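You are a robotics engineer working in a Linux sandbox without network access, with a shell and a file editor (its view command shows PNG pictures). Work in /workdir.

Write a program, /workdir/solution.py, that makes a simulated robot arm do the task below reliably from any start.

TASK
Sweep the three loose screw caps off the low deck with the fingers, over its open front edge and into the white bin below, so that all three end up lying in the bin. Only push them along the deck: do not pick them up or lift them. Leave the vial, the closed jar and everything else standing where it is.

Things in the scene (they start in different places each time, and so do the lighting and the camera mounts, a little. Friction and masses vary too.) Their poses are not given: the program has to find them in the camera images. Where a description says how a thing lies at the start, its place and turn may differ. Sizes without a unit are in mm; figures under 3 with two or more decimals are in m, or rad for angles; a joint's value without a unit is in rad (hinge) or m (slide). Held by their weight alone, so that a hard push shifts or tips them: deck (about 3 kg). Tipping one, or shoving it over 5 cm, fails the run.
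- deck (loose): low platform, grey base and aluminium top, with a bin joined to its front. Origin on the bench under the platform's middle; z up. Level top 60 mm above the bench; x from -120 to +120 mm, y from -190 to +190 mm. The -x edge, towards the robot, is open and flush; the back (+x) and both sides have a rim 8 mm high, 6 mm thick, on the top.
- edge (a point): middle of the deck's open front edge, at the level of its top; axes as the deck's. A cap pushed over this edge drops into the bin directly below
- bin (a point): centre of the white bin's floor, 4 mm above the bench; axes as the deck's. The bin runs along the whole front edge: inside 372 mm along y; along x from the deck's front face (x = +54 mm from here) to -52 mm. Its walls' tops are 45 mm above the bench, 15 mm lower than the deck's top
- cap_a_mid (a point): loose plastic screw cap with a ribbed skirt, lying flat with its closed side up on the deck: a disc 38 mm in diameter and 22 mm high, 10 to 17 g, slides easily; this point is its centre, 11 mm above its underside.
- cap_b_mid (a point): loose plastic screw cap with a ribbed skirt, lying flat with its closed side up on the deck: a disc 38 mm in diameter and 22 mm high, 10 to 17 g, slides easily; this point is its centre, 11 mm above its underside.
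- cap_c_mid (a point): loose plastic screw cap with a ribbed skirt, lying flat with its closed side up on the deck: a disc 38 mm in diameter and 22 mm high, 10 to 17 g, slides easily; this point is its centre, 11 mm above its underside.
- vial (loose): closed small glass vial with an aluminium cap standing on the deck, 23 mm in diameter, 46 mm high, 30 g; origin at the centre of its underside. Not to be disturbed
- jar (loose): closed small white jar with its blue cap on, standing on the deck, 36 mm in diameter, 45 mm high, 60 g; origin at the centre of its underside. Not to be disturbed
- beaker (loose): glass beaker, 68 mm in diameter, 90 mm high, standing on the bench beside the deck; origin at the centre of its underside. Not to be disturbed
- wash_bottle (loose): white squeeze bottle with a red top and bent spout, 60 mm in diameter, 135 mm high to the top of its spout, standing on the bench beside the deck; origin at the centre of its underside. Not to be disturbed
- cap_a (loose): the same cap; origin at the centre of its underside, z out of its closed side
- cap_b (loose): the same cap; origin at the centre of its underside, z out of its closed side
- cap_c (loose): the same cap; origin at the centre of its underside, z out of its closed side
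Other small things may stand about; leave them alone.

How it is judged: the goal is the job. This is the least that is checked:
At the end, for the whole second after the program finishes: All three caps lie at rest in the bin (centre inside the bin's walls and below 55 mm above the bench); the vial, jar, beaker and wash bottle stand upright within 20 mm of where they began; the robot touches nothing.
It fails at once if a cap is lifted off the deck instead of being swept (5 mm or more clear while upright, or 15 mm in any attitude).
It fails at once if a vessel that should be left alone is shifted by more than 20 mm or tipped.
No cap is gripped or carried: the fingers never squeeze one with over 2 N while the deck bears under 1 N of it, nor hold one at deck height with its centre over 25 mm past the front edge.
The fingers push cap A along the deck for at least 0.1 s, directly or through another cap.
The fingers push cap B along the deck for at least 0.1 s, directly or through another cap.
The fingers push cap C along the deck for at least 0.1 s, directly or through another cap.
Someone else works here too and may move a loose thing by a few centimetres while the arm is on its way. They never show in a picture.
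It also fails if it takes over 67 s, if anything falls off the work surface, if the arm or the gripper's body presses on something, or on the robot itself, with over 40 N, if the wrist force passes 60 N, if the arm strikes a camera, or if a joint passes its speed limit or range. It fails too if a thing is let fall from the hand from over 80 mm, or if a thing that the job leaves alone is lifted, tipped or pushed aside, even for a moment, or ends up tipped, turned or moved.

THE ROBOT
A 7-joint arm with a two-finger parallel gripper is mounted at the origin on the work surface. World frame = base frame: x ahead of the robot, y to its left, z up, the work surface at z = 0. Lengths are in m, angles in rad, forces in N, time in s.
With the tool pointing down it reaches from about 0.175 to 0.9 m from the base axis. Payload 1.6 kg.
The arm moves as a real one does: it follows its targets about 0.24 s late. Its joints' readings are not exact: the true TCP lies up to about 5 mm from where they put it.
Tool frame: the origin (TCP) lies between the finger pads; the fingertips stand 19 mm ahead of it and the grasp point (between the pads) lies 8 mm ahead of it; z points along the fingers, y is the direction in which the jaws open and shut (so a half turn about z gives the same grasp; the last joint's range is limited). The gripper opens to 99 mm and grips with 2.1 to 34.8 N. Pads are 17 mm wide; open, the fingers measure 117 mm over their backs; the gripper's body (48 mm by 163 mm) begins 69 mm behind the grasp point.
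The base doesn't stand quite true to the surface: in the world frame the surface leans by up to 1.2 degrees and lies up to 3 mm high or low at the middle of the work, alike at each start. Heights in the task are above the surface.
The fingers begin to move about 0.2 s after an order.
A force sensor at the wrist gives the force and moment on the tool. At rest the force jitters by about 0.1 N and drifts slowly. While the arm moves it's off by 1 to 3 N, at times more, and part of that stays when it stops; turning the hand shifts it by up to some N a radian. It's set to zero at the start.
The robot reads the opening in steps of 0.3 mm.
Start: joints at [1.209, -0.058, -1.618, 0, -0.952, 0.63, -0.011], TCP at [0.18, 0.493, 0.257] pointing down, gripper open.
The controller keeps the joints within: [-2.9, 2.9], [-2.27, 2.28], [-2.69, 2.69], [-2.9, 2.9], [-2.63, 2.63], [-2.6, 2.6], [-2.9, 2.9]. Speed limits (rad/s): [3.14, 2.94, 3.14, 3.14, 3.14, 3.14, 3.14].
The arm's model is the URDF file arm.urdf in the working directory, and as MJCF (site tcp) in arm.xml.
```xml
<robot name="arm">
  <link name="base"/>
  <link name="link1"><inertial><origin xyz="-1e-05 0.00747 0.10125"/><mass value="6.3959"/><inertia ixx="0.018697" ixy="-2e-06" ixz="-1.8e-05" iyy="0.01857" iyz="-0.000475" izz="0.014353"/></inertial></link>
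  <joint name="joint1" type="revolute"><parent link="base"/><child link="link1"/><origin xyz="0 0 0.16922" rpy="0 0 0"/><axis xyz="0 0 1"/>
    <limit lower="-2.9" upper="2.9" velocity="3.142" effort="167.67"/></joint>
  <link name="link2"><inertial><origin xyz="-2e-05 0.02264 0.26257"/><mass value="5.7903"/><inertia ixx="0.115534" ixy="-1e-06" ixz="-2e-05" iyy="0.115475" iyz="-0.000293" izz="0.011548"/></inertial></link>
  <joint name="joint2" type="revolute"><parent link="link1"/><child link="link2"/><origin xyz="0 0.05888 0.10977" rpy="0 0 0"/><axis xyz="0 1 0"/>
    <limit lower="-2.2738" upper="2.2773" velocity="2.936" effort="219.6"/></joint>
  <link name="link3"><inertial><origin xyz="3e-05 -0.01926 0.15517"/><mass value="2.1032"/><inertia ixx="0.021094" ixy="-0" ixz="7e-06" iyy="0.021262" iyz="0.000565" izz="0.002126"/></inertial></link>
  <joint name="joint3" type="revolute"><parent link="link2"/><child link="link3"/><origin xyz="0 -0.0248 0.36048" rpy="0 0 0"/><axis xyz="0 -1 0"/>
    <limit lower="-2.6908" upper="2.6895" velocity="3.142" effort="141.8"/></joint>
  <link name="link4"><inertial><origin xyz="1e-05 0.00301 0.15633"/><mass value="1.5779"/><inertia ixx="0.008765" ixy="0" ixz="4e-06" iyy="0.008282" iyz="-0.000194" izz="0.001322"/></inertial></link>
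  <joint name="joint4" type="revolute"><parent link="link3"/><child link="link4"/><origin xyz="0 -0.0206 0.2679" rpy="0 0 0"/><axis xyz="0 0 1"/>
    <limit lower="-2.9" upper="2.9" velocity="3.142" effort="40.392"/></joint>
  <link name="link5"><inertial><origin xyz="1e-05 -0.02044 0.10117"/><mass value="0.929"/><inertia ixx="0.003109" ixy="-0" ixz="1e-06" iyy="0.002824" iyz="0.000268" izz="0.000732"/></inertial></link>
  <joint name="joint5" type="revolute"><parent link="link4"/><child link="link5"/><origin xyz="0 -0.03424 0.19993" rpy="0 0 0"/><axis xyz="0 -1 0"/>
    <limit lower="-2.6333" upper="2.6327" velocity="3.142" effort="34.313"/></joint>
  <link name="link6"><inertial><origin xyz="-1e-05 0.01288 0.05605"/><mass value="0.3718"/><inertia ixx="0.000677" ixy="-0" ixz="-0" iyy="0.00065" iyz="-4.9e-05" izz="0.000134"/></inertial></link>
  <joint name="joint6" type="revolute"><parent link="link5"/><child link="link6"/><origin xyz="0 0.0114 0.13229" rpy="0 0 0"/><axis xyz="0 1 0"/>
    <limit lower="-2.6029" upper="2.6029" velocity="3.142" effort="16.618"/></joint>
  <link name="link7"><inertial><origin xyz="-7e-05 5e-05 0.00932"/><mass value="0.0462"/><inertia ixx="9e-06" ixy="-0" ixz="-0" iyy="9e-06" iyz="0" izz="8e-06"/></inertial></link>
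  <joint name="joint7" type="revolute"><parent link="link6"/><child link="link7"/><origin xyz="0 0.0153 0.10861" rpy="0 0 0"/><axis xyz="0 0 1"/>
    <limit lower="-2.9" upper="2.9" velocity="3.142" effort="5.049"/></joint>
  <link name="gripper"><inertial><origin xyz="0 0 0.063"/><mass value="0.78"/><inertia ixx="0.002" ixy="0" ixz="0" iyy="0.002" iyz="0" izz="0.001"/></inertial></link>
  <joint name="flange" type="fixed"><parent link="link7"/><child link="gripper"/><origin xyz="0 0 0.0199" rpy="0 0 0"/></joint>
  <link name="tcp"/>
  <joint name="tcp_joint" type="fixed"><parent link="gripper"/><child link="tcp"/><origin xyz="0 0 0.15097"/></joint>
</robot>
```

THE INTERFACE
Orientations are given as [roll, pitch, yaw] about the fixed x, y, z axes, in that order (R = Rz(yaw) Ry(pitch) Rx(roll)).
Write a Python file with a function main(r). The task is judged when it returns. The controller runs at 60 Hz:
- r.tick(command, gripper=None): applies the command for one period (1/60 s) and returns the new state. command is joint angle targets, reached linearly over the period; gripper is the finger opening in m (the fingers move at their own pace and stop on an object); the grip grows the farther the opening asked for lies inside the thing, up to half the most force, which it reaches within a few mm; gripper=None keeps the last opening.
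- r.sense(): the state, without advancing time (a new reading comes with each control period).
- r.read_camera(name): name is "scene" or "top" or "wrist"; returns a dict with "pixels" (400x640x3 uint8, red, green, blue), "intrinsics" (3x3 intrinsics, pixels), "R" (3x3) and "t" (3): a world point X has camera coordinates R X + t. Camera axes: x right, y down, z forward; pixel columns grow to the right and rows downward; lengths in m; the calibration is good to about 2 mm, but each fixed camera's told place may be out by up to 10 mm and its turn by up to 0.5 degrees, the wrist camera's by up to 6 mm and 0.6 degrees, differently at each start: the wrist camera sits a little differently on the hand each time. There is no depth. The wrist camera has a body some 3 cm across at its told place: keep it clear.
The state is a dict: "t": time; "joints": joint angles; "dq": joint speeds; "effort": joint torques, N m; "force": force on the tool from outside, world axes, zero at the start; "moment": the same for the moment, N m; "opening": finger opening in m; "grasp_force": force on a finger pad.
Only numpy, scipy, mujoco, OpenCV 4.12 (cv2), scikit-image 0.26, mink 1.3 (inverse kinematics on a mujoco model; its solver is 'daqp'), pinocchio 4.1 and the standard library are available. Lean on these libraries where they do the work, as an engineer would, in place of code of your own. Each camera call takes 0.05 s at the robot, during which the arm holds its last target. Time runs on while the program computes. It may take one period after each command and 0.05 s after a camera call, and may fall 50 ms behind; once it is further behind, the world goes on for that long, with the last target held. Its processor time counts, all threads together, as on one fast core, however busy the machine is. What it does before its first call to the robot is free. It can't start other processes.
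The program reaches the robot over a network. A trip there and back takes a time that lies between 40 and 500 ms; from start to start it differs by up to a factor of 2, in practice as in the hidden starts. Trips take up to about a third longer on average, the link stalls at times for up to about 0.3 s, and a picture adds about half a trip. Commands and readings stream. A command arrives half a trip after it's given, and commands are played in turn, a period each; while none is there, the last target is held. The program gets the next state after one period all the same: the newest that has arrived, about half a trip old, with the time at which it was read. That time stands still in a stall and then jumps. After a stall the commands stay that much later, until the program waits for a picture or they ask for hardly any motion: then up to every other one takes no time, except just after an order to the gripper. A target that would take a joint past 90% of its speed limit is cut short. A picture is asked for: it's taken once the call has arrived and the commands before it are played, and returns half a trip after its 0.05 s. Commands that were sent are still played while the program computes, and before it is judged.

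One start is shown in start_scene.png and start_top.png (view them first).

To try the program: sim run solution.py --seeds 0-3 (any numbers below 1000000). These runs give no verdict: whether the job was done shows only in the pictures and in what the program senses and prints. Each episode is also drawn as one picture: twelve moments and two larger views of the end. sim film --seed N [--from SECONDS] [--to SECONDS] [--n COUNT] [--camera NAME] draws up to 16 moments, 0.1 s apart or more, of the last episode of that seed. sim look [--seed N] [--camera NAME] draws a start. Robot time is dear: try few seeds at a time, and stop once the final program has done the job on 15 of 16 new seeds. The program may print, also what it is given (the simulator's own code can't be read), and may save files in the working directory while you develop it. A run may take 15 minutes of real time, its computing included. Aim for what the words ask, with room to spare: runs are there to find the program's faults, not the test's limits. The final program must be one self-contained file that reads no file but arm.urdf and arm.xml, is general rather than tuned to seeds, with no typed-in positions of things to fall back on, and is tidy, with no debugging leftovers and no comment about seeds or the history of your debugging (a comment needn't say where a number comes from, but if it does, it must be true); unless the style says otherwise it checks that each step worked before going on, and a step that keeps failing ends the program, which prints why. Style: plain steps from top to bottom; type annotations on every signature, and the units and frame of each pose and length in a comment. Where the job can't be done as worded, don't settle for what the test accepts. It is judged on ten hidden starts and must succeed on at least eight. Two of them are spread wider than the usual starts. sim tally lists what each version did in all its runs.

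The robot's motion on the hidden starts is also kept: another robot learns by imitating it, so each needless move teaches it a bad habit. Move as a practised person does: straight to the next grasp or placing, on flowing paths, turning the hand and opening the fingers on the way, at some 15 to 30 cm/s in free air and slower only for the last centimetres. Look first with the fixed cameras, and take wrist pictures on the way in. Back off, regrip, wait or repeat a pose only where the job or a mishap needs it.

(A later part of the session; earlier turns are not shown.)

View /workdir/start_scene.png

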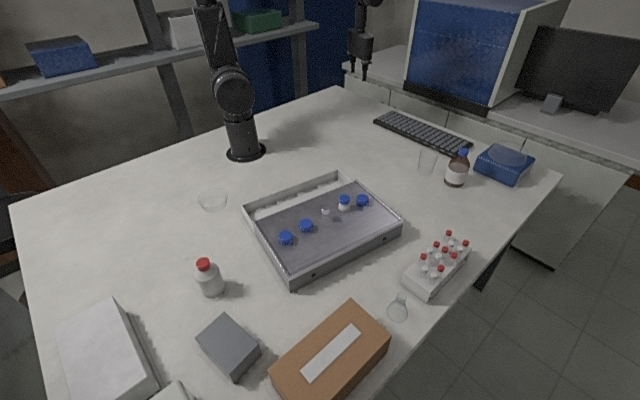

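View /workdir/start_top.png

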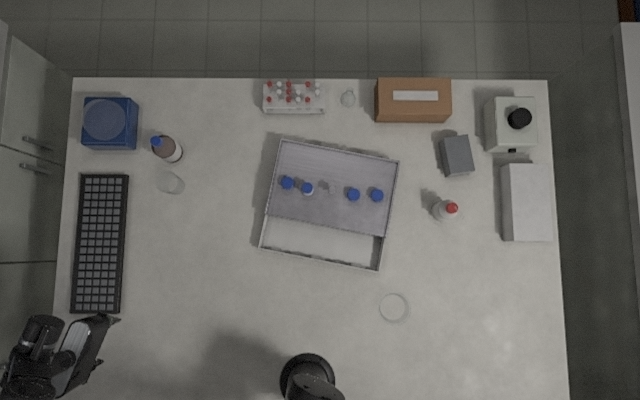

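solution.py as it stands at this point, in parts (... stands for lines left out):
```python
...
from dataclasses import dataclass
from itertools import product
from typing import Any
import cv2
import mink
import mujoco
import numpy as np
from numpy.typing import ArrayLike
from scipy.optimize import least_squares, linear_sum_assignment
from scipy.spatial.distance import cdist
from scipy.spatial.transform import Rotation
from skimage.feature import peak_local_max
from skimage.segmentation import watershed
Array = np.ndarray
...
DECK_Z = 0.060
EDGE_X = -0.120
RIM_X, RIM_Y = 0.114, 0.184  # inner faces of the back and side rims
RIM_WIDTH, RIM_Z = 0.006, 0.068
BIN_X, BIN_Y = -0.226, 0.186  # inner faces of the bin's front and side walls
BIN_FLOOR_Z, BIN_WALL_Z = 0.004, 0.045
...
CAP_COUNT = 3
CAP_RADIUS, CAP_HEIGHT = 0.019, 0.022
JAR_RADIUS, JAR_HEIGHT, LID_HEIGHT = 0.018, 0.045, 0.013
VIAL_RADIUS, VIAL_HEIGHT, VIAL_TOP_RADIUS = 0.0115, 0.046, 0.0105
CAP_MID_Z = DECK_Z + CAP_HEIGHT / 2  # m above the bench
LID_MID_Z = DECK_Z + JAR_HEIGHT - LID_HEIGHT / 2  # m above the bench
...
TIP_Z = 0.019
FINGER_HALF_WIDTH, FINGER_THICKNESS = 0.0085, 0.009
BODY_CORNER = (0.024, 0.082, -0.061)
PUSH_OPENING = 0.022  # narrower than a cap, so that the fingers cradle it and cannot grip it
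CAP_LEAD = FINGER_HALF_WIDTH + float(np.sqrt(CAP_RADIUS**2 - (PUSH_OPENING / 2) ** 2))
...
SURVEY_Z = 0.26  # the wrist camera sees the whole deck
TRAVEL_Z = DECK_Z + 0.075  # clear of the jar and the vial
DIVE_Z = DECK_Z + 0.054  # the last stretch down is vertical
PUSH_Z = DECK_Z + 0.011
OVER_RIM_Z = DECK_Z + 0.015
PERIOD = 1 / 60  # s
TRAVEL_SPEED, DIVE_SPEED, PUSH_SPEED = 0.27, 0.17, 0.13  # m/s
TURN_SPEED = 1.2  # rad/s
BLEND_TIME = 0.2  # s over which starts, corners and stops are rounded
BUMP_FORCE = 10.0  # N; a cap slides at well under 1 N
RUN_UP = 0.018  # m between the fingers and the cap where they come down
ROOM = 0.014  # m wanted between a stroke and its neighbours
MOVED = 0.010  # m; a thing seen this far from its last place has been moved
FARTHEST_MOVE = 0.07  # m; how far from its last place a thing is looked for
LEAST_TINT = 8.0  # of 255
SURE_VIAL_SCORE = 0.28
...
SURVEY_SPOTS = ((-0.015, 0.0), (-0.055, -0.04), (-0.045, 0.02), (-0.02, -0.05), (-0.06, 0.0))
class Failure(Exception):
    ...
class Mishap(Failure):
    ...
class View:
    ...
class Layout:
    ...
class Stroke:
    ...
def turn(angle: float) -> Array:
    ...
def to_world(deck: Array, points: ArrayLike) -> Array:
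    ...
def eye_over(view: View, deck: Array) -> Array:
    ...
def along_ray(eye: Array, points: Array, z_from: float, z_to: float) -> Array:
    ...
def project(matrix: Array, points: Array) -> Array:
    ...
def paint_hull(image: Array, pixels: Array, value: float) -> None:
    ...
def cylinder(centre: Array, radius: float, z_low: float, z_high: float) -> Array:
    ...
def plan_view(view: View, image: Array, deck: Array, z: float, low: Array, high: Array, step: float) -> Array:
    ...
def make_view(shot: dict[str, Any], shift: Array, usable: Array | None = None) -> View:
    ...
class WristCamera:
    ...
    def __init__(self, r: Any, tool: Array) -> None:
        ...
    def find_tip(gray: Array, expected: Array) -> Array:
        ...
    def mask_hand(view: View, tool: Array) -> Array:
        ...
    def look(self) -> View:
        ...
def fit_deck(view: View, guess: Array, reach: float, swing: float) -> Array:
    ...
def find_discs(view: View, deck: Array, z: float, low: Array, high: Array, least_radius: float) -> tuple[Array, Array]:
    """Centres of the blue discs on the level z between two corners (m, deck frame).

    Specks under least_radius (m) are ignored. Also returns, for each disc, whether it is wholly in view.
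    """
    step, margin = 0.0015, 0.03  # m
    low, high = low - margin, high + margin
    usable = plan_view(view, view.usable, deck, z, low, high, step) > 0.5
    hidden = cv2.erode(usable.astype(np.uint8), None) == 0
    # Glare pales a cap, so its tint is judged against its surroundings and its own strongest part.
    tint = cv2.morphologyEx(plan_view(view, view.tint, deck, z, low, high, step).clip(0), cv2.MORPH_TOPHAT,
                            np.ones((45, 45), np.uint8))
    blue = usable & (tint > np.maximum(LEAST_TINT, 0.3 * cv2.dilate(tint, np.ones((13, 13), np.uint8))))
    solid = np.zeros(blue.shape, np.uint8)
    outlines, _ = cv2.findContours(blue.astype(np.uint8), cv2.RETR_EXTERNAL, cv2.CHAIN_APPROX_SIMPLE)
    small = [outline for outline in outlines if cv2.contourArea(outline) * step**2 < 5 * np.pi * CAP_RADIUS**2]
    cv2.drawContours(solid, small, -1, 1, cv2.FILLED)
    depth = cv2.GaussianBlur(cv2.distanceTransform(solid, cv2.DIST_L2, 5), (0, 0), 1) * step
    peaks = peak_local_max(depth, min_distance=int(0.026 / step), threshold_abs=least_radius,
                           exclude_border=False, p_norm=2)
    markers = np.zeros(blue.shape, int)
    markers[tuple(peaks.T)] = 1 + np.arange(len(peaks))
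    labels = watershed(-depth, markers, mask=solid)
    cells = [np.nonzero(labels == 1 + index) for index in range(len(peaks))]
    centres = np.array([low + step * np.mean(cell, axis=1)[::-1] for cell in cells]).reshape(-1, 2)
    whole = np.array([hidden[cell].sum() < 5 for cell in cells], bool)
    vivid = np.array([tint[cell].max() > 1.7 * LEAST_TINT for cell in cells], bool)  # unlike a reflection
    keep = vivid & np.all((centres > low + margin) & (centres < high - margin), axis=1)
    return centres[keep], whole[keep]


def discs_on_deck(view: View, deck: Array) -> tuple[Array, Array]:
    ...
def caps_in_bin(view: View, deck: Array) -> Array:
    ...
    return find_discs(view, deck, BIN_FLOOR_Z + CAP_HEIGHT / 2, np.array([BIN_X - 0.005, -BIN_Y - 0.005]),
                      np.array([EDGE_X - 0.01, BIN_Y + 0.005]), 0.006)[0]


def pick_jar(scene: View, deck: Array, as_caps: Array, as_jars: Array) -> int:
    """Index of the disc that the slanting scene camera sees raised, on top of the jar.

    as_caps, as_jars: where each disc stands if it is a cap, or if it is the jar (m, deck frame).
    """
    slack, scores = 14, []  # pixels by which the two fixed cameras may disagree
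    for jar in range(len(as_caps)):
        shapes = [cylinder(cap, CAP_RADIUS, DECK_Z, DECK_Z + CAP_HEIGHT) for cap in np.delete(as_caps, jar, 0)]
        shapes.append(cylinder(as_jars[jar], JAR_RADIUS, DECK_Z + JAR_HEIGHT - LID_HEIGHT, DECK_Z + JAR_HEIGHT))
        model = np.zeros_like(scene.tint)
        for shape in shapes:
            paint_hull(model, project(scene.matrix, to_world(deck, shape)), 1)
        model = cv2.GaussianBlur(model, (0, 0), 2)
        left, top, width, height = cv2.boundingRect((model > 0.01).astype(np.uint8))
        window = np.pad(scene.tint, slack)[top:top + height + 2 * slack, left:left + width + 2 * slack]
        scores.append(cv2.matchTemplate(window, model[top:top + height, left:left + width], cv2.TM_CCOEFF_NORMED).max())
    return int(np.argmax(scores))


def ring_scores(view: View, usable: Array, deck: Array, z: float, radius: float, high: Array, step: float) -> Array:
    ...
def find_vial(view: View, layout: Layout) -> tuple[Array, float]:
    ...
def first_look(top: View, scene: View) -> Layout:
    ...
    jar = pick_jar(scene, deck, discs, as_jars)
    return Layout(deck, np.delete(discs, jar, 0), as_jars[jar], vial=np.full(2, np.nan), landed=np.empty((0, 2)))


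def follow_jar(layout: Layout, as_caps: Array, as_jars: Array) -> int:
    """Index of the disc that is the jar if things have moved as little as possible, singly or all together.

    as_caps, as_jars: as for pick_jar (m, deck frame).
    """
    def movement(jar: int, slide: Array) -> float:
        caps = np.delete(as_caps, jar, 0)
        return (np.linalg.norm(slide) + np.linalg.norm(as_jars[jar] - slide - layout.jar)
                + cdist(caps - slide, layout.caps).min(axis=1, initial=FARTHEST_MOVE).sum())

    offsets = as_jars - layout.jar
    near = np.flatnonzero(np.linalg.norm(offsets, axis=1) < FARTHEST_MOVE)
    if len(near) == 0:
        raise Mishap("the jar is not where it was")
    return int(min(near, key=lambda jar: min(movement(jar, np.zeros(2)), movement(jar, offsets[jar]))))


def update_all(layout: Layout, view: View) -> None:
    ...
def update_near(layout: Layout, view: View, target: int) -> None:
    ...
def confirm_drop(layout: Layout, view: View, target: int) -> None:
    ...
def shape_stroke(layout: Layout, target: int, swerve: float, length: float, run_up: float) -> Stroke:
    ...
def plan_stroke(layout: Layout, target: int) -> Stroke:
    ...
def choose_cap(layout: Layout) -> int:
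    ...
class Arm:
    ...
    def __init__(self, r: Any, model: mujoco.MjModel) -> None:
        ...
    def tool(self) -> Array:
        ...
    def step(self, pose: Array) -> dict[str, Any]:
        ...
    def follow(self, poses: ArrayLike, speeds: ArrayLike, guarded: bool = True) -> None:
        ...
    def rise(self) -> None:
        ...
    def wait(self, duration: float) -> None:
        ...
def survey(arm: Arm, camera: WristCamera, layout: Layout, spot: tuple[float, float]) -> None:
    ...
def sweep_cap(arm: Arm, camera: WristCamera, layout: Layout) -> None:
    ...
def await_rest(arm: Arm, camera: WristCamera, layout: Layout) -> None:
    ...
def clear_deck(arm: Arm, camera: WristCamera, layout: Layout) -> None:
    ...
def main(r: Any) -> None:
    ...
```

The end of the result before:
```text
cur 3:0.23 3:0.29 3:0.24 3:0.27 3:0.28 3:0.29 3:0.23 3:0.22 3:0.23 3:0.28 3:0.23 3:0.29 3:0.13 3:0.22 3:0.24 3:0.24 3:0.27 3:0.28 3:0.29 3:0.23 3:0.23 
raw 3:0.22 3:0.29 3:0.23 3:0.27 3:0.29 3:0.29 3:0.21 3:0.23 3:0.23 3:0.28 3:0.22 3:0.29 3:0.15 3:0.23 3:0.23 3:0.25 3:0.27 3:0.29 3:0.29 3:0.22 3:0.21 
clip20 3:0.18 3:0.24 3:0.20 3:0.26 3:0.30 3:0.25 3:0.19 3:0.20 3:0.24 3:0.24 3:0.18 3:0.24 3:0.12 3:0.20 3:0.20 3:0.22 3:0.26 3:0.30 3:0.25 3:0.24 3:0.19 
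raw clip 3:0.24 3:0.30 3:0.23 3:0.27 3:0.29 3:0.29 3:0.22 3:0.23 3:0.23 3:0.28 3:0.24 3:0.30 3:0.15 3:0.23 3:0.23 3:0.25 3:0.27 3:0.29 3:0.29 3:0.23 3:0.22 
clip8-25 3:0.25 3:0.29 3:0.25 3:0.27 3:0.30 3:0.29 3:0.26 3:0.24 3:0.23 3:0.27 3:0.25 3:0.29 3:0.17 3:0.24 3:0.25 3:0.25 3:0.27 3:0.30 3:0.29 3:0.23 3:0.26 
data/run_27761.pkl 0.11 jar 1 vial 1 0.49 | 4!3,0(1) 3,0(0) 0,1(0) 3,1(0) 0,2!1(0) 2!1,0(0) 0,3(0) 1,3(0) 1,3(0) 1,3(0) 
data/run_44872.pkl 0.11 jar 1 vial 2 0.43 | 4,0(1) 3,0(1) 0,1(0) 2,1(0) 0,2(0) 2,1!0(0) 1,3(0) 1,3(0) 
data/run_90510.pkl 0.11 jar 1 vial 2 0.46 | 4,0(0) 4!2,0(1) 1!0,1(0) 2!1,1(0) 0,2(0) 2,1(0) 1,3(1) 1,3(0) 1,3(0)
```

```bash
cd /workdir; python - <<'E'
exec(open('ed.py').read())
rep("    return int(np.argmax(scores))","    scores[-1] += 0.06  # the lid is narrower than a cap, which settles a close call\n    return int(np.argmax(scores))")
rep('"""Centres of the blue discs on the level z between two corners (m, deck frame).','"""Centres of the blue discs on the level z between two corners (m, deck frame), widest first.')
rep("    as_caps, as_jars: where each disc stands if it is a cap, or if it is the jar (m, deck frame).","    as_caps, as_jars: where each disc, widest first, stands if it is a cap or the jar (m, deck frame).")
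rep("    as_caps, as_jars: as for pick_jar (m, deck frame).","    as_caps, as_jars: where each disc stands if it is a cap or the jar (m, deck frame).")
save()
E
awk 'length>120' solution.py; sed -n 1,330p solution.py; sed -n '/^def clear_deck/,$p' solution.py
```

```text
"""Sweep three loose screw caps off a deck into the bin along its front edge.

The fixed cameras find the deck and tell the caps from the jar. Wrist pictures taken on the
way in find the vial and follow whatever has been moved. Each cap is then pushed over the
edge, cradled against the sides of the two nearly shut fingers.

Units: m, rad, s, N. Frames:
  world  the robot's base: x ahead, y left, z up from the bench.
  deck   origin under the platform's middle: x towards the back rim, z up from the bench.
  tool   origin at the TCP: z along the fingers, y along the jaws' travel, x the way they push.
A deck pose is (x, y, yaw) in the world frame. A hand pose is (x, y, z, heading) of the point
between the fingertips, hand pointing down; at heading 0 it pushes along its frame's -x.
"""
from dataclasses import dataclass
from itertools import product
from typing import Any

import cv2
import mink
import mujoco
import numpy as np
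from numpy.typing import ArrayLike
from scipy.optimize import least_squares, linear_sum_assignment
from scipy.spatial.distance import cdist
from scipy.spatial.transform import Rotation
from skimage.feature import peak_local_max
from skimage.segmentation import watershed

Array = np.ndarray

# The deck and its bin (m, deck frame).
DECK_Z = 0.060
EDGE_X = -0.120
RIM_X, RIM_Y = 0.114, 0.184  # inner faces of the back and side rims
RIM_WIDTH, RIM_Z = 0.006, 0.068
BIN_X, BIN_Y = -0.226, 0.186  # inner faces of the bin's front and side walls
BIN_FLOOR_Z, BIN_WALL_Z = 0.004, 0.045

# The things on it: radii and heights (m).
CAP_COUNT = 3
CAP_RADIUS, CAP_HEIGHT = 0.019, 0.022
JAR_RADIUS, JAR_HEIGHT, LID_HEIGHT = 0.018, 0.045, 0.013
VIAL_RADIUS, VIAL_HEIGHT, VIAL_TOP_RADIUS = 0.0115, 0.046, 0.0105
CAP_MID_Z = DECK_Z + CAP_HEIGHT / 2  # m above the bench
LID_MID_Z = DECK_Z + JAR_HEIGHT - LID_HEIGHT / 2  # m above the bench

# The hand (m, tool frame).
TIP_Z = 0.019
FINGER_HALF_WIDTH, FINGER_THICKNESS = 0.0085, 0.009
BODY_CORNER = (0.024, 0.082, -0.061)
PUSH_OPENING = 0.022  # narrower than a cap, so that the fingers cradle it and cannot grip it
CAP_LEAD = FINGER_HALF_WIDTH + float(np.sqrt(CAP_RADIUS**2 - (PUSH_OPENING / 2) ** 2))

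# Fingertip heights (m above the bench).
SURVEY_Z = 0.26  # the wrist camera sees the whole deck
TRAVEL_Z = DECK_Z + 0.075  # clear of the jar and the vial
DIVE_Z = DECK_Z + 0.054  # the last stretch down is vertical
PUSH_Z = DECK_Z + 0.011
OVER_RIM_Z = DECK_Z + 0.015

PERIOD = 1 / 60  # s
TRAVEL_SPEED, DIVE_SPEED, PUSH_SPEED = 0.27, 0.17, 0.13  # m/s
TURN_SPEED = 1.2  # rad/s
BLEND_TIME = 0.2  # s over which starts, corners and stops are rounded
BUMP_FORCE = 10.0  # N; a cap slides at well under 1 N
RUN_UP = 0.018  # m between the fingers and the cap where they come down
ROOM = 0.014  # m wanted between a stroke and its neighbours
MOVED = 0.010  # m; a thing seen this far from its last place has been moved
FARTHEST_MOVE = 0.07  # m; how far from its last place a thing is looked for
LEAST_TINT = 8.0  # of 255
SURE_VIAL_SCORE = 0.28
# One spot (m, deck frame) per try: what glare or the fingers hide from one shows from the next.
SURVEY_SPOTS = ((-0.015, 0.0), (-0.055, -0.04), (-0.045, 0.02), (-0.02, -0.05), (-0.06, 0.0))


class Failure(Exception):
    """The job cannot go on."""


class Mishap(Failure):
    """A step went wrong; a fresh look at the deck may put it right."""


@dataclass
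class View:
    """One picture and its geometry."""

    gray: Array  # logarithm of the brightness
    tint: Array  # excess of blue over red and green, less the light's own colour cast
    usable: Array  # 0 where the hand hides the scene, else 1
    matrix: Array  # 3x4, world point (m) to pixel
    eye: Array  # the camera's place (m, world frame)


@dataclass
class Layout:
    """Where things are believed to be."""

    deck: Array  # deck pose (m, m, rad; world frame)
    caps: Array  # (n, 2) caps still on the deck (m, deck frame)
    jar: Array  # (m, deck frame)
    vial: Array  # (m, deck frame); too faint for the fixed cameras, so NaN until the first survey
    landed: Array  # (n, 2) caps seen in the bin (m, deck frame)


@dataclass
class Stroke:
    """One push of a cap over the edge."""

    path: Array  # (n, 4) hand poses, from behind the cap to past the edge (m, rad; deck frame)
    clearance: float  # least gap to the jar and the vial (m)
    cost: float  # 0 for a straight push with room all round


# ---------------------------------------------------------------- geometry

def turn(angle: float) -> Array:
    """2x2 rotation by an angle (rad)."""
    return np.array([[np.cos(angle), -np.sin(angle)], [np.sin(angle), np.cos(angle)]])


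def to_world(deck: Array, points: ArrayLike) -> Array:
    """Points (x, y[, z]) or hand poses from the deck frame to the world frame (m, rad)."""
    result = np.array(points, float)
    result[..., :2] = result[..., :2] @ turn(deck[2]).T + deck[:2]
    result[..., 3:] += deck[2]
    return result


def eye_over(view: View, deck: Array) -> Array:
    """The camera's place (m, deck frame)."""
    return np.append((view.eye[:2] - deck[:2]) @ turn(deck[2]), view.eye[2])


def along_ray(eye: Array, points: Array, z_from: float, z_to: float) -> Array:
    """Slide points (x, y) along their lines of sight to another height (m, the eye's frame)."""
    return eye[:2] + (points - eye[:2]) * (eye[2] - z_to) / (eye[2] - z_from)


def project(matrix: Array, points: Array) -> Array:
    """Pixels of points (m, in the frame that the 3x4 camera matrix takes)."""
    rays = points @ matrix[:, :3].T + matrix[:, 3]
    return rays[..., :2] / rays[..., 2:]


def paint_hull(image: Array, pixels: Array, value: float) -> None:
    """Fill the convex hull of some pixels."""
    cv2.fillConvexPoly(image, cv2.convexHull(np.round(pixels * 16).astype(np.int32)), value, shift=4)


def cylinder(centre: Array, radius: float, z_low: float, z_high: float) -> Array:
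    """Points round both ends of an upright cylinder (m, the centre's frame)."""
    return np.array([[*(centre + radius * turn(angle)[0]), z]
                     for angle in np.linspace(0, 2 * np.pi, 16, endpoint=False) for z in (z_low, z_high)])


def plan_view(view: View, image: Array, deck: Array, z: float, low: Array, high: Array, step: float) -> Array:
    """Resample an image on the level z between the corners low and high (m, deck frame).

    Columns run along the deck's x and rows along its y, step (m) apart.
    """
    grid = np.zeros((4, 3))
    grid[:2, :2] = turn(deck[2]) * step
    grid[:, 2] = [*to_world(deck, low), z, 1]
    size = np.round((high - low) / step).astype(int) + 1
    return cv2.warpPerspective(image, view.matrix @ grid, tuple(size.tolist()),
                               flags=cv2.INTER_LINEAR | cv2.WARP_INVERSE_MAP)


# ---------------------------------------------------------------- pictures

def make_view(shot: dict[str, Any], shift: Array, usable: Array | None = None) -> View:
    """Prepare a camera reading; shift (m, camera frame) is added to its told translation."""
    red, green, blue = cv2.split(cv2.GaussianBlur(shot["pixels"].astype(np.float32), (3, 3), 0.6))
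    brightness = (red + green + blue) / 3
    tint = blue - (red + green) / 2
    cast = np.median(tint[::4, ::4] / (brightness[::4, ::4] + 1))
    blown_out = cv2.dilate(np.maximum(red, blue), np.ones((5, 5), np.uint8)) > 245  # white in any light
    tint -= cast * brightness * ~blown_out
    rotation, translation = np.asarray(shot["R"]), np.asarray(shot["t"]) + shift
    return View(gray=np.log(brightness + 10), tint=tint,
                usable=np.ones_like(brightness) if usable is None else usable,
                matrix=np.asarray(shot["intrinsics"]) @ np.column_stack([rotation, translation]),
                eye=-rotation.T @ translation)


class WristCamera:
    """The wrist camera, with its mounting error taken out by a look at the open fingertips."""

    def __init__(self, r: Any, tool: Array) -> None:
        """tool: the 4x4 pose of the resting TCP (m, world frame)."""
        self.r = r
        shot, opening = r.read_camera("wrist"), r.sense()["opening"]
        # The fingertips' edges on the camera's side (m, tool frame).
        tips = np.array([[-0.008, side * (opening + FINGER_THICKNESS) / 2, TIP_Z] for side in (1, -1)])
        told = make_view(shot, np.zeros(3))
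        seen = np.array([self.find_tip(told.gray, pixel) for pixel in project(told.matrix @ tool, tips)])
        in_camera = (tips @ tool[:3, :3].T + tool[:3, 3]) @ np.asarray(shot["R"]).T + shot["t"]
        lens = np.asarray(shot["intrinsics"]) @ np.eye(3, 4)
        fit = least_squares(lambda shift: (project(lens, in_camera + shift) - seen).ravel(), np.zeros(3))
        plausible = np.abs(fit.fun).max() < 4 and np.linalg.norm(fit.x) < 0.012
        self.shift = fit.x if plausible else np.zeros(3)  # m, camera frame
        self.usable = self.mask_hand(make_view(shot, self.shift), tool)

    @staticmethod
    def find_tip(gray: Array, expected: Array) -> Array:
        """Topmost pixel of the dark finger that should end near the expected pixel."""
        left, top = np.round(expected).astype(int) - 35
        darkness = cv2.morphologyEx(gray, cv2.MORPH_BLACKHAT, np.ones((1, 61), np.uint8))
        window = darkness[top:top + 70, left:left + 70]
        dark = window > min(0.5 * window.max(), 0.28)
        _, labels, stats, _ = cv2.connectedComponentsWithStats(dark.astype(np.uint8))
        rows, columns = np.nonzero(labels == 1 + np.argmax(stats[1:, cv2.CC_STAT_AREA]))
        return np.array([left + columns[rows <= rows.min() + 3].mean(), top + rows.min()])

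    @staticmethod
    def mask_hand(view: View, tool: Array) -> Array:
        """0 where the pushing hand hides the scene, else 1; tool as for the constructor."""
        x, y, z = BODY_CORNER
        inner, outer = PUSH_OPENING / 2, PUSH_OPENING / 2 + FINGER_THICKNESS
        boxes = [((-x, x), (-y, y), (z - 0.03, z))]  # m, tool frame
        boxes += [((-FINGER_HALF_WIDTH, FINGER_HALF_WIDTH), (side * inner, side * outer), (z, TIP_Z))
                  for side in (1, -1)]
        usable = np.ones_like(view.gray)
        for box in boxes:
            paint_hull(usable, project(view.matrix @ tool, np.array(list(product(*box)))), 0)
        return cv2.erode(usable, np.ones((7, 7), np.uint8))

    def look(self) -> View:
        """Take a picture."""
        return make_view(self.r.read_camera("wrist"), self.shift, self.usable)


def fit_deck(view: View, guess: Array, reach: float, swing: float) -> Array:
    """The deck pose (world frame), within reach (m) and swing (rad) of a guess, whose outline fits best."""
    step = 0.003  # m per cell
    slack = int(reach / step)
    high = np.array([RIM_X, RIM_Y]) + reach + 0.03
    low = np.array([BIN_X, -RIM_Y]) - reach - 0.03
    # The middle (x, y, z) of each line of the outline (m, deck frame), and the axis across it.
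    # The single lines in front count twice, as each rim shows three.
    lines = [(EDGE_X, 0, DECK_Z, 0), (BIN_X, 0, BIN_WALL_Z, 0)] * 2
    for outward, z in ((0, DECK_Z), (0, RIM_Z), (RIM_WIDTH, RIM_Z)):
        lines += [(RIM_X + outward, 0, z, 0), (0, RIM_Y + outward, z, 1), (0, -RIM_Y - outward, z, 1)]
    inner = cv2.erode(view.usable, np.ones((5, 5), np.uint8))
    best_score, best = -np.inf, guess
    for yaw in guess[2] + np.arange(-swing, swing + 0.01, 0.025):
        pose = np.append(guess[:2], yaw)
        gray = plan_view(view, view.gray, pose, DECK_Z, low, high, step)
        usable = cv2.erode(plan_view(view, inner, pose, DECK_Z, low, high, step), None) > 0.99
        slope_x, slope_y = (np.minimum(np.abs(cv2.Sobel(gray, -1, 1 - axis, axis)) / 8, 0.05) for axis in (0, 1))
        contrast = (slope_x - slope_y) * usable
        edges = (cv2.blur(contrast, (1, int(2 * RIM_Y / step))), cv2.blur(-contrast, (int(2 * RIM_X / step), 1)))
        score = np.zeros((2 * slack + 1, 2 * slack + 1))
        for x, y, z, axis in lines:
            middle = along_ray(eye_over(view, pose), np.array([x, y]), z, DECK_Z)
            column, row = np.round((middle - low) / step).astype(int)
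            score += edges[axis][row - slack:row + slack + 1, column - slack:column + slack + 1]
        _, peak, _, cell = cv2.minMaxLoc(score)
        if peak > best_score:
            best_score, best = peak, np.append(to_world(pose, (np.array(cell) - slack) * step), yaw)
    if best_score / len(lines) < 0.006:
        raise Mishap("the deck's outline cannot be made out")
    return best


def find_discs(view: View, deck: Array, z: float, low: Array, high: Array, least_radius: float) -> tuple[Array, Array]:
    """Centres of the blue discs on the level z between two corners (m, deck frame), widest first.

    Specks under least_radius (m) are ignored. Also returns, for each disc, whether it is wholly in view.
    """
    step, margin = 0.0015, 0.03  # m
    low, high = low - margin, high + margin
    usable = plan_view(view, view.usable, deck, z, low, high, step) > 0.5
    hidden = cv2.erode(usable.astype(np.uint8), None) == 0
    # Glare pales a cap, so its tint is judged against its surroundings and its own strongest part.
    tint = cv2.morphologyEx(plan_view(view, view.tint, deck, z, low, high, step).clip(0), cv2.MORPH_TOPHAT,
                            np.ones((45, 45), np.uint8))
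    blue = usable & (tint > np.maximum(LEAST_TINT, 0.3 * cv2.dilate(tint, np.ones((13, 13), np.uint8))))
    solid = np.zeros(blue.shape, np.uint8)
    outlines, _ = cv2.findContours(blue.astype(np.uint8), cv2.RETR_EXTERNAL, cv2.CHAIN_APPROX_SIMPLE)
    small = [outline for outline in outlines if cv2.contourArea(outline) * step**2 < 5 * np.pi * CAP_RADIUS**2]
    cv2.drawContours(solid, small, -1, 1, cv2.FILLED)
    depth = cv2.GaussianBlur(cv2.distanceTransform(solid, cv2.DIST_L2, 5), (0, 0), 1) * step
    peaks = peak_local_max(depth, min_distance=int(0.026 / step), threshold_abs=least_radius,
                           exclude_border=False, p_norm=2)
    markers = np.zeros(blue.shape, int)
    markers[tuple(peaks.T)] = 1 + np.arange(len(peaks))
    labels = watershed(-depth, markers, mask=solid)
    cells = [np.nonzero(labels == 1 + index) for index in range(len(peaks))]
    centres = np.array([low + step * np.mean(cell, axis=1)[::-1] for cell in cells]).reshape(-1, 2)
    whole = np.array([hidden[cell].sum() < 5 for cell in cells], bool)
    vivid = np.array([tint[cell].max() > 1.7 * LEAST_TINT for cell in cells], bool)  # unlike a reflection
    keep = vivid & np.all((centres > low + margin) & (centres < high - margin), axis=1)
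    return centres[keep], whole[keep]


def discs_on_deck(view: View, deck: Array) -> tuple[Array, Array]:
    """The caps and the jar's lid as they appear at a cap's mid height (m, deck frame); see find_discs."""
    return find_discs(view, deck, CAP_MID_Z, np.array([EDGE_X, -RIM_Y - 0.02]),
                      np.array([RIM_X + 0.01, RIM_Y + 0.02]), 0.011)


def caps_in_bin(view: View, deck: Array) -> Array:
    """Centres of the caps seen in the bin, lying in any attitude (m, deck frame)."""
    return find_discs(view, deck, BIN_FLOOR_Z + CAP_HEIGHT / 2, np.array([BIN_X - 0.005, -BIN_Y - 0.005]),
                      np.array([EDGE_X - 0.01, BIN_Y + 0.005]), 0.006)[0]


def pick_jar(scene: View, deck: Array, as_caps: Array, as_jars: Array) -> int:
    """Index of the disc that the slanting scene camera sees raised, on top of the jar.

    as_caps, as_jars: where each disc, widest first, stands if it is a cap or the jar (m, deck frame).
    """
    slack, scores = 14, []  # pixels by which the two fixed cameras may disagree
    for jar in range(len(as_caps)):
        shapes = [cylinder(cap, CAP_RADIUS, DECK_Z, DECK_Z + CAP_HEIGHT) for cap in np.delete(as_caps, jar, 0)]
        shapes.append(cylinder(as_jars[jar], JAR_RADIUS, DECK_Z + JAR_HEIGHT - LID_HEIGHT, DECK_Z + JAR_HEIGHT))
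        model = np.zeros_like(scene.tint)
        for shape in shapes:
            paint_hull(model, project(scene.matrix, to_world(deck, shape)), 1)
        model = cv2.GaussianBlur(model, (0, 0), 2)
        left, top, width, height = cv2.boundingRect((model > 0.01).astype(np.uint8))
        window = np.pad(scene.tint, slack)[top:top + height + 2 * slack, left:left + width + 2 * slack]
        scores.append(cv2.matchTemplate(window, model[top:top + height, left:left + width], cv2.TM_CCOEFF_NORMED).max())
    scores[-1] += 0.06  # the lid is narrower than a cap, which settles a close call
    return int(np.argmax(scores))


def ring_scores(view: View, usable: Array, deck: Array, z: float, radius: float, high: Array, step: float) -> Array:
def clear_deck(arm: Arm, camera: WristCamera, layout: Layout) -> None:
    """Sweep off every cap; after a mishap, survey the deck again and carry on."""
    for spot in SURVEY_SPOTS:
        try:
            survey(arm, camera, layout, spot)
            while len(layout.caps):
                sweep_cap(arm, camera, layout)
            if len(layout.landed) < CAP_COUNT:
                raise Mishap(f"no cap is seen on the deck, but only {len(layout.landed)} in the bin")
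            return
        except Mishap as mishap:
            print(f"Mishap: {mishap}.")
    arm.rise()
    raise Failure("too many mishaps")


def main(r: Any) -> None:
    """Look, sweep the caps into the bin one by one, and see that all lie still there."""
    arm = Arm(r, mujoco.MjModel.from_xml_path("arm.xml"))
    try:
        camera = WristCamera(r, arm.tool())
        top, scene = (make_view(r.read_camera(name), np.zeros(3)) for name in ("top", "scene"))
        layout = first_look(top, scene)
        clear_deck(arm, camera, layout)
        await_rest(arm, camera, layout)
        if len(layout.landed) != CAP_COUNT:
            raise Failure(f"{len(layout.landed)} caps are seen in the bin at the last look")
        print("Done: all three caps lie at rest in the bin.")
    except Failure as failure:
        print(f"Stopped: {failure}.")
```

```bash
cd /workdir; sim run solution.py --seeds 200-207 | grep -v "printed"
```

```text
seed 200: ran (16.03 s, 0.09 s of it while the program computed)
  peaks (forces smoothed over 0.04 s; joint_speed as a share of its limit): {'wrist_N': 1.0, 'joint_speed': 0.2}
    Done: all three caps lie at rest in the bin.
seed 201: ran (16.88 s, 0.09 s of it while the program computed)
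  peaks (forces smoothed over 0.04 s; joint_speed as a share of its limit): {'wrist_N': 0.91, 'joint_speed': 0.2}
    Done: all three caps lie at rest in the bin.
seed 202: ran (15.8 s, 0.09 s of it while the program computed)
  peaks (forces smoothed over 0.04 s; joint_speed as a share of its limit): {'wrist_N': 0.96, 'joint_speed': 0.22}
    Done: all three caps lie at rest in the bin.
seed 203: ran (16.12 s, 0.11 s of it while the program computed)
  peaks (forces smoothed over 0.04 s; joint_speed as a share of its limit): {'wrist_N': 0.92, 'joint_speed': 0.23}
    Done: all three caps lie at rest in the bin.
seed 204: ran (16.34 s, 0.12 s of it while the program computed)
  peaks (forces smoothed over 0.04 s; joint_speed as a share of its limit): {'wrist_N': 0.93, 'joint_speed': 0.22}
    Done: all three caps lie at rest in the bin.
seed 205: ran (16.62 s, 0.08 s of it while the program computed)
  peaks (forces smoothed over 0.04 s; joint_speed as a share of its limit): {'wrist_N': 0.88, 'joint_speed': 0.21}
    Done: all three caps lie at rest in the bin.
seed 206: ran (17.77 s, 0.09 s of it while the program computed)
  peaks (forces smoothed over 0.04 s; joint_speed as a share of its limit): {'wrist_N': 0.91, 'joint_speed': 0.23}
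    Done: all three caps lie at rest in the bin.
seed 207: ran (17.09 s, 0.09 s of it while the program computed)
  peaks (forces smoothed over 0.04 s; joint_speed as a share of its limit): {'wrist_N': 0.9, 'joint_speed': 0.21}
    Done: all three caps lie at rest in the bin.
seed 200 drawn, picture: /workdir/pics/film_41_200.png
seed 201 drawn, picture: /workdir/pics/film_41_201.png
seed 202 drawn, picture: /workdir/pics/film_41_202.png
seed 203 drawn, picture: /workdir/pics/film_41_203.png
seed 204 drawn, picture: /workdir/pics/film_41_204.png
seed 205 drawn, picture: /workdir/pics/film_41_205.png
seed 206 drawn, picture: /workdir/pics/film_41_206.png
seed 207 drawn, picture: /workdir/pics/film_41_207.png
8 run
```

```bash
cd /workdir; sim run solution.py --seeds 208-215 | grep -v "printed\|drawn"; cat > g.py <<'E'
import cv2,numpy as np,glob,sys
for name,rg in (('m.png',range(200,208)),('m2.png',range(208,216))):
    out=[]
    for s in rg:
        im=cv2.imread(sorted(glob.glob(f'pics/film_*_{s}.png'))[-1])
        a=cv2.resize(im[60:190,70:250],None,fx=2.1,fy=2.1,interpolation=cv2.INTER_CUBIC);b=cv2.resize(im[510:640,970:1150],None,fx=2.1,fy=2.1,interpolation=cv2.INTER_CUBIC)
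        w=cv2.resize(im[675:,:600],(220,165));c=np.zeros((a.shape[0],220,3),np.uint8);c[:165]=w;cv2.putText(c,str(s),(10,220),0,1,(0,255,255))
        out.append(np.hstack([a,b,c]))
    cv2.imwrite(name,np.vstack([np.hstack(out[k:k+2]) for k in (0,2,4,6)]))
E
python g.py
```

View /workdir/m.png

View /workdir/m2.png

```text
seed 208: ran (15.85 s, 0.11 s of it while the program computed)
  peaks (forces smoothed over 0.04 s; joint_speed as a share of its limit): {'wrist_N': 0.97, 'joint_speed': 0.21}
    Done: all three caps lie at rest in the bin.
seed 209: ran (15.86 s, 0.1 s of it while the program computed)
  peaks (forces smoothed over 0.04 s; joint_speed as a share of its limit): {'wrist_N': 0.91, 'joint_speed': 0.22}
    Done: all three caps lie at rest in the bin.
seed 210: ran (17.01 s, 0.1 s of it while the program computed)
  peaks (forces smoothed over 0.04 s; joint_speed as a share of its limit): {'wrist_N': 0.92, 'joint_speed': 0.21}
    Done: all three caps lie at rest in the bin.
seed 211: ran (16.42 s, 0.1 s of it while the program computed)
  peaks (forces smoothed over 0.04 s; joint_speed as a share of its limit): {'wrist_N': 0.94, 'joint_speed': 0.21}
    Done: all three caps lie at rest in the bin.
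seed 212: ran (16.52 s, 0.09 s of it while the program computed)
  peaks (forces smoothed over 0.04 s; joint_speed as a share of its limit): {'wrist_N': 0.93, 'joint_speed': 0.18}
    Done: all three caps lie at rest in the bin.
seed 213: ran (16.02 s, 0.07 s of it while the program computed)
  peaks (forces smoothed over 0.04 s; joint_speed as a share of its limit): {'wrist_N': 0.91, 'joint_speed': 0.21}
    Done: all three caps lie at rest in the bin.
seed 214: ran (16.1 s, 0.09 s of it while the program computed)
  peaks (forces smoothed over 0.04 s; joint_speed as a share of its limit): {'wrist_N': 0.92, 'joint_speed': 0.2}
    Done: all three caps lie at rest in the bin.
seed 215: ran (17.17 s, 0.1 s of it while the program computed)
  peaks (forces smoothed over 0.04 s; joint_speed as a share of its limit): {'wrist_N': 0.89, 'joint_speed': 0.2}
    Done: all three caps lie at rest in the bin.
8 run
```

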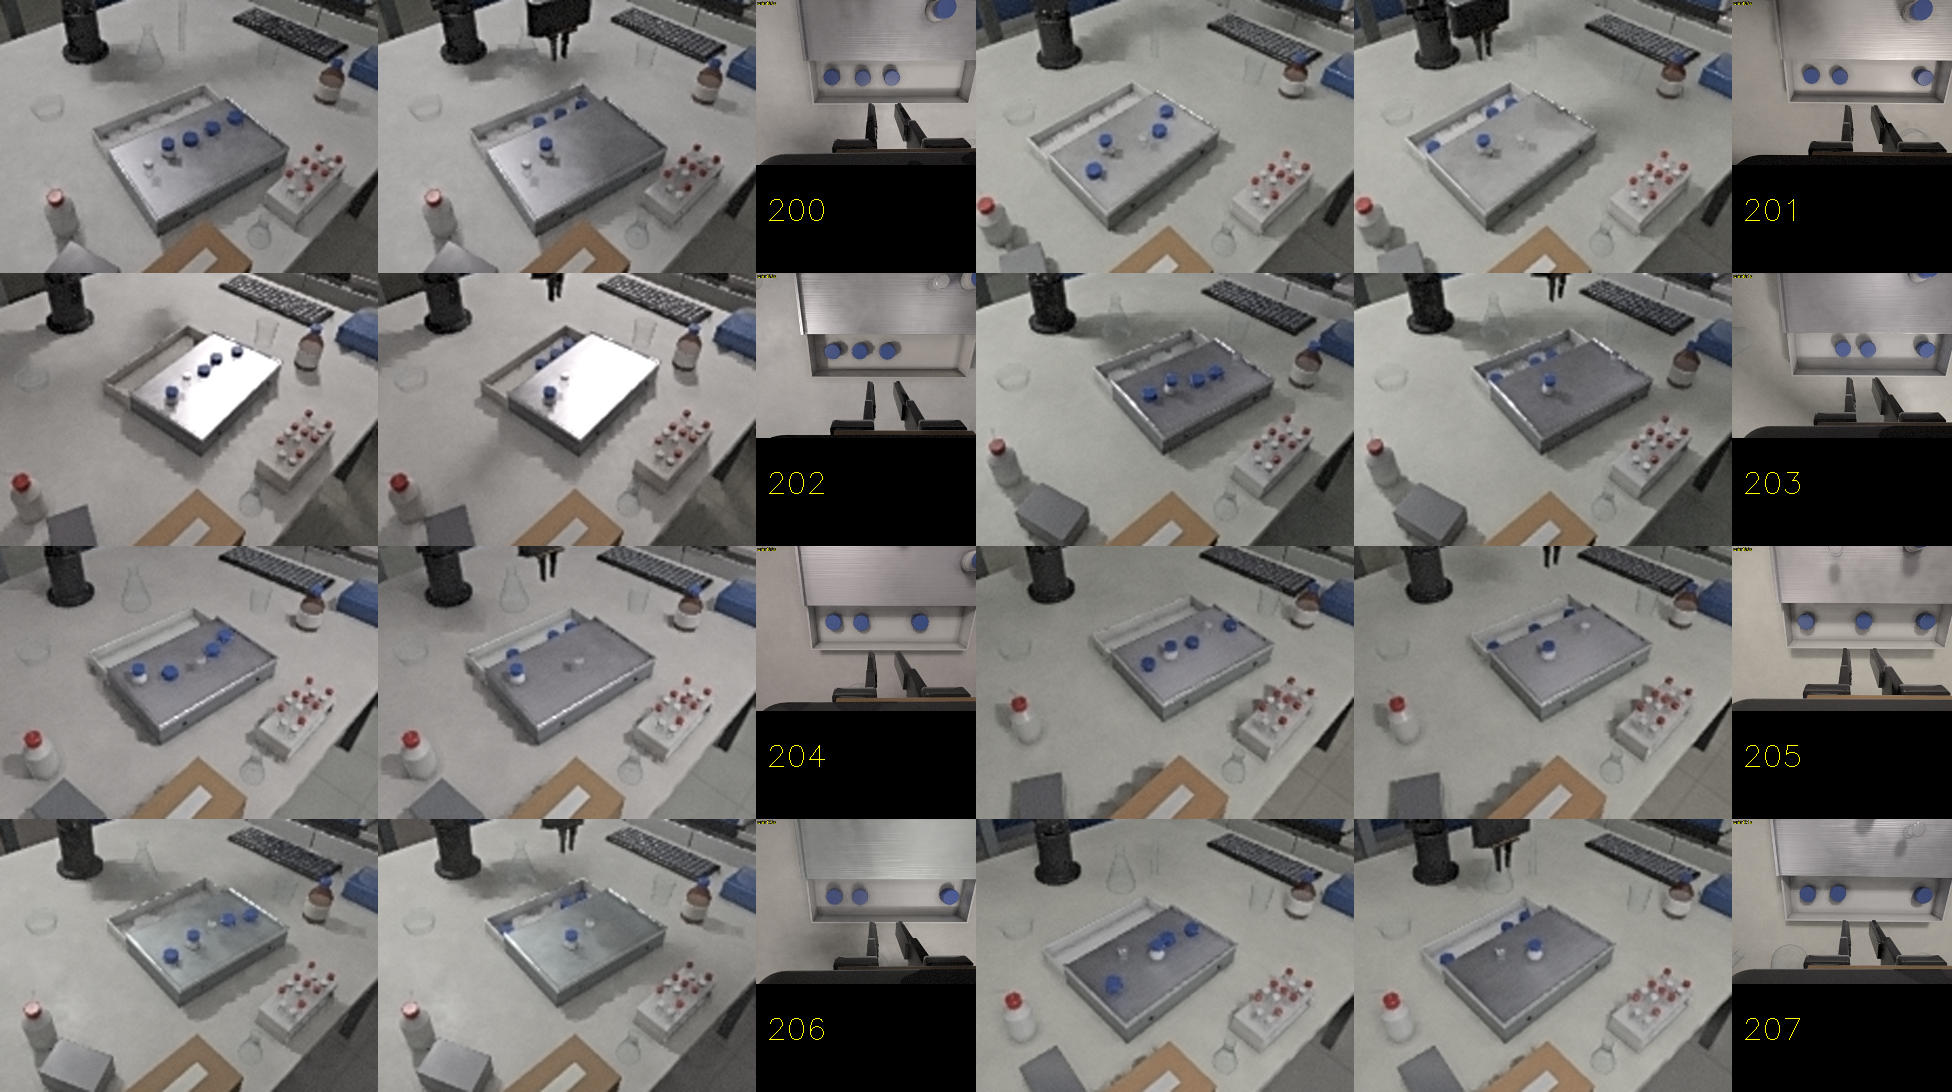

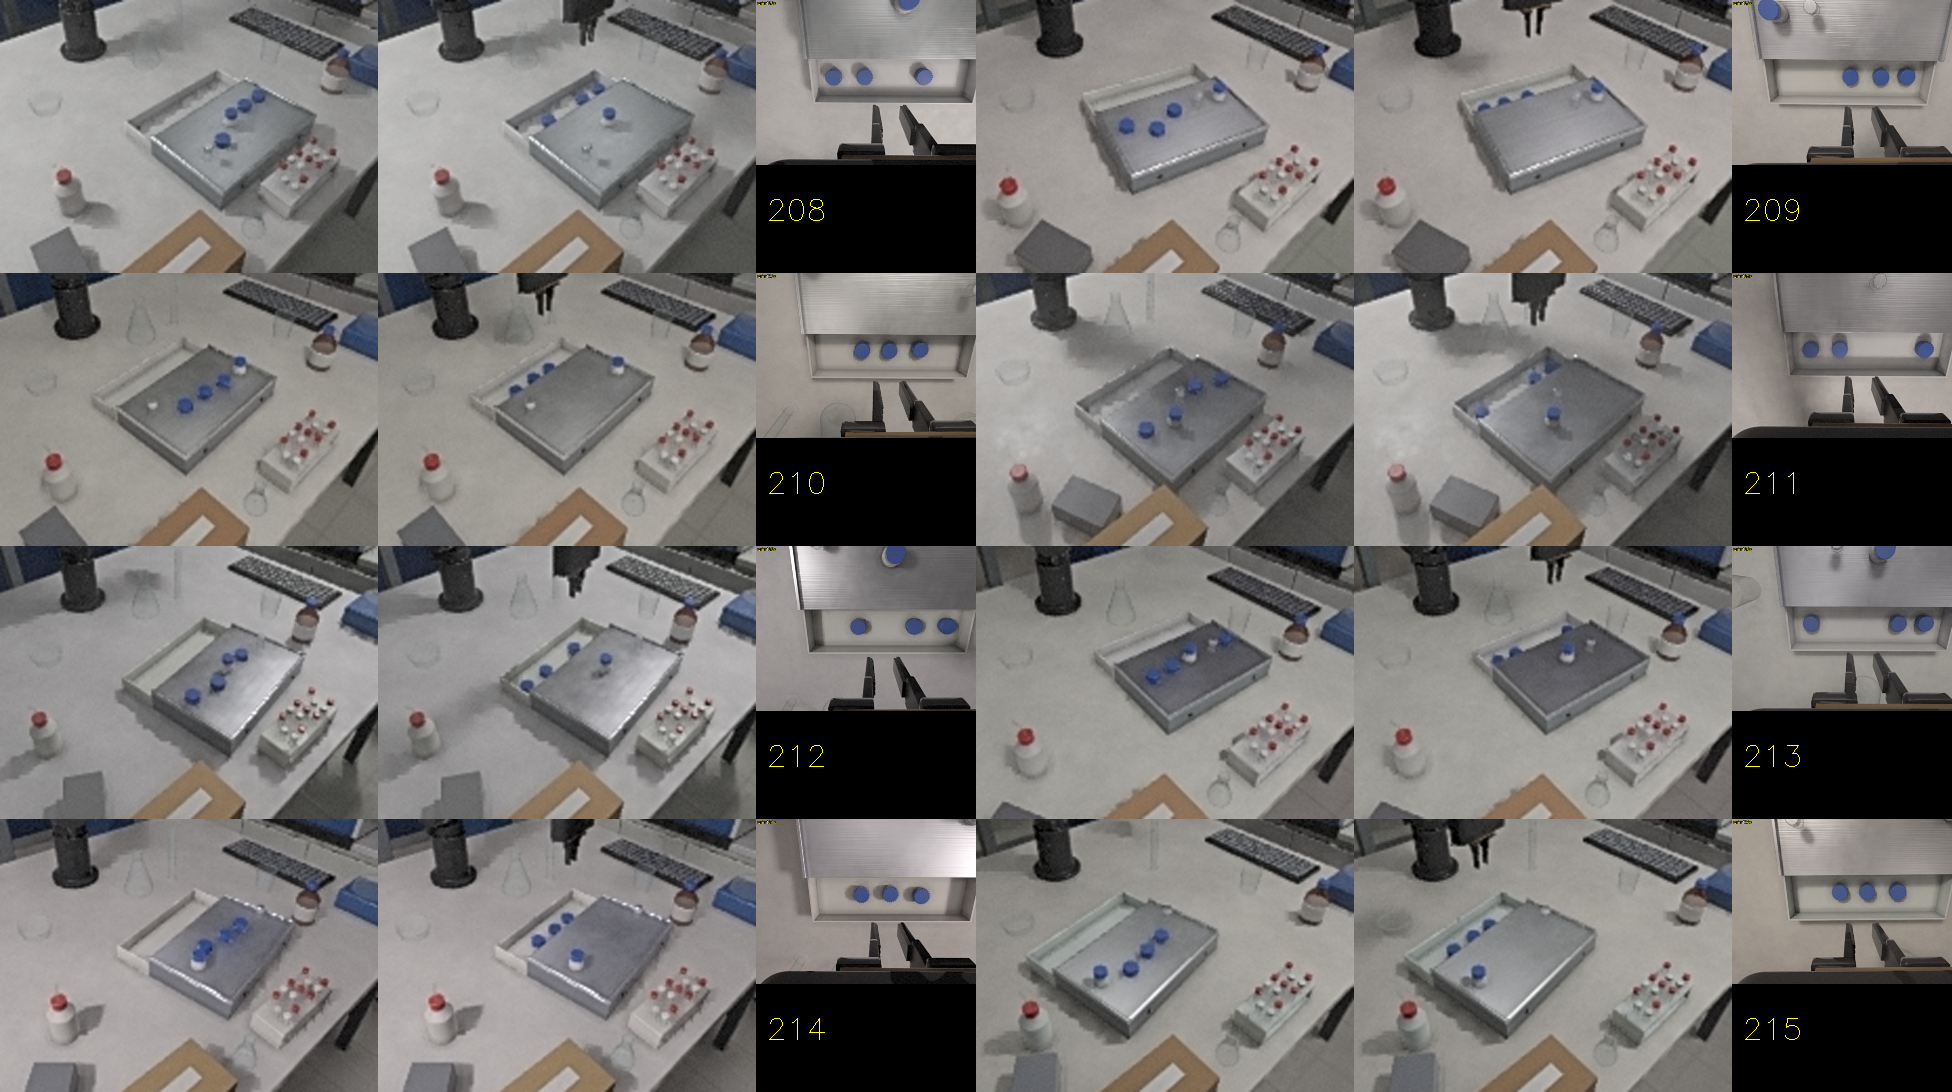

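```bash
cd /workdir; sim tally; rm -rf t[0-9]*.py an.py base.py dev*.py ds.py ed.py g.py old.py probe.py v.py o.txt m.png m2.png data __pycache__; ls
```

```text
version 1, probe.py: 2 runs, on seeds 0-1; peak wrist force 0 N, highest fall 0 mm, largest shift of a thing to be left alone 0 mm
version 2, probe.py: 2 runs, on seeds 0-1; peak wrist force 19 N, highest fall 0 mm, largest shift of a thing to be left alone 0 mm
version 3, probe.py: 8 runs, on seeds 2-9; peak wrist force 1 N, highest fall 0 mm, largest shift of a thing to be left alone 0 mm
version 4, dev.py: 2 runs, on seeds 0-1; peak wrist force 1 N, highest fall 16 mm, largest shift of a thing to be left alone 0 mm
version 5, dev.py: 8 runs, on seeds 2-7,104; peak wrist force 1 N, highest fall 18 mm, largest shift of a thing to be left alone 0 mm
version 6, dev2.py: 2 runs, on seeds 8-9; peak wrist force 1 N, highest fall 18 mm, largest shift of a thing to be left alone 0 mm
version 7, dev3.py: 1 runs, on seeds 10; peak wrist force 1 N, highest fall 18 mm, largest shift of a thing to be left alone 0 mm
version 8, solution.py: 8 runs, on seeds 100-107; peak wrist force 1 N, highest fall 16 mm, largest shift of a thing to be left alone 0 mm
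version 9, solution.py as it stands: 16 runs, on seeds 200-215; peak wrist force 1 N, highest fall 18 mm, largest shift of a thing to be left alone 0 mm
arm.urdf
arm.xml
pics
solution.py
start_scene.png
start_top.png
```

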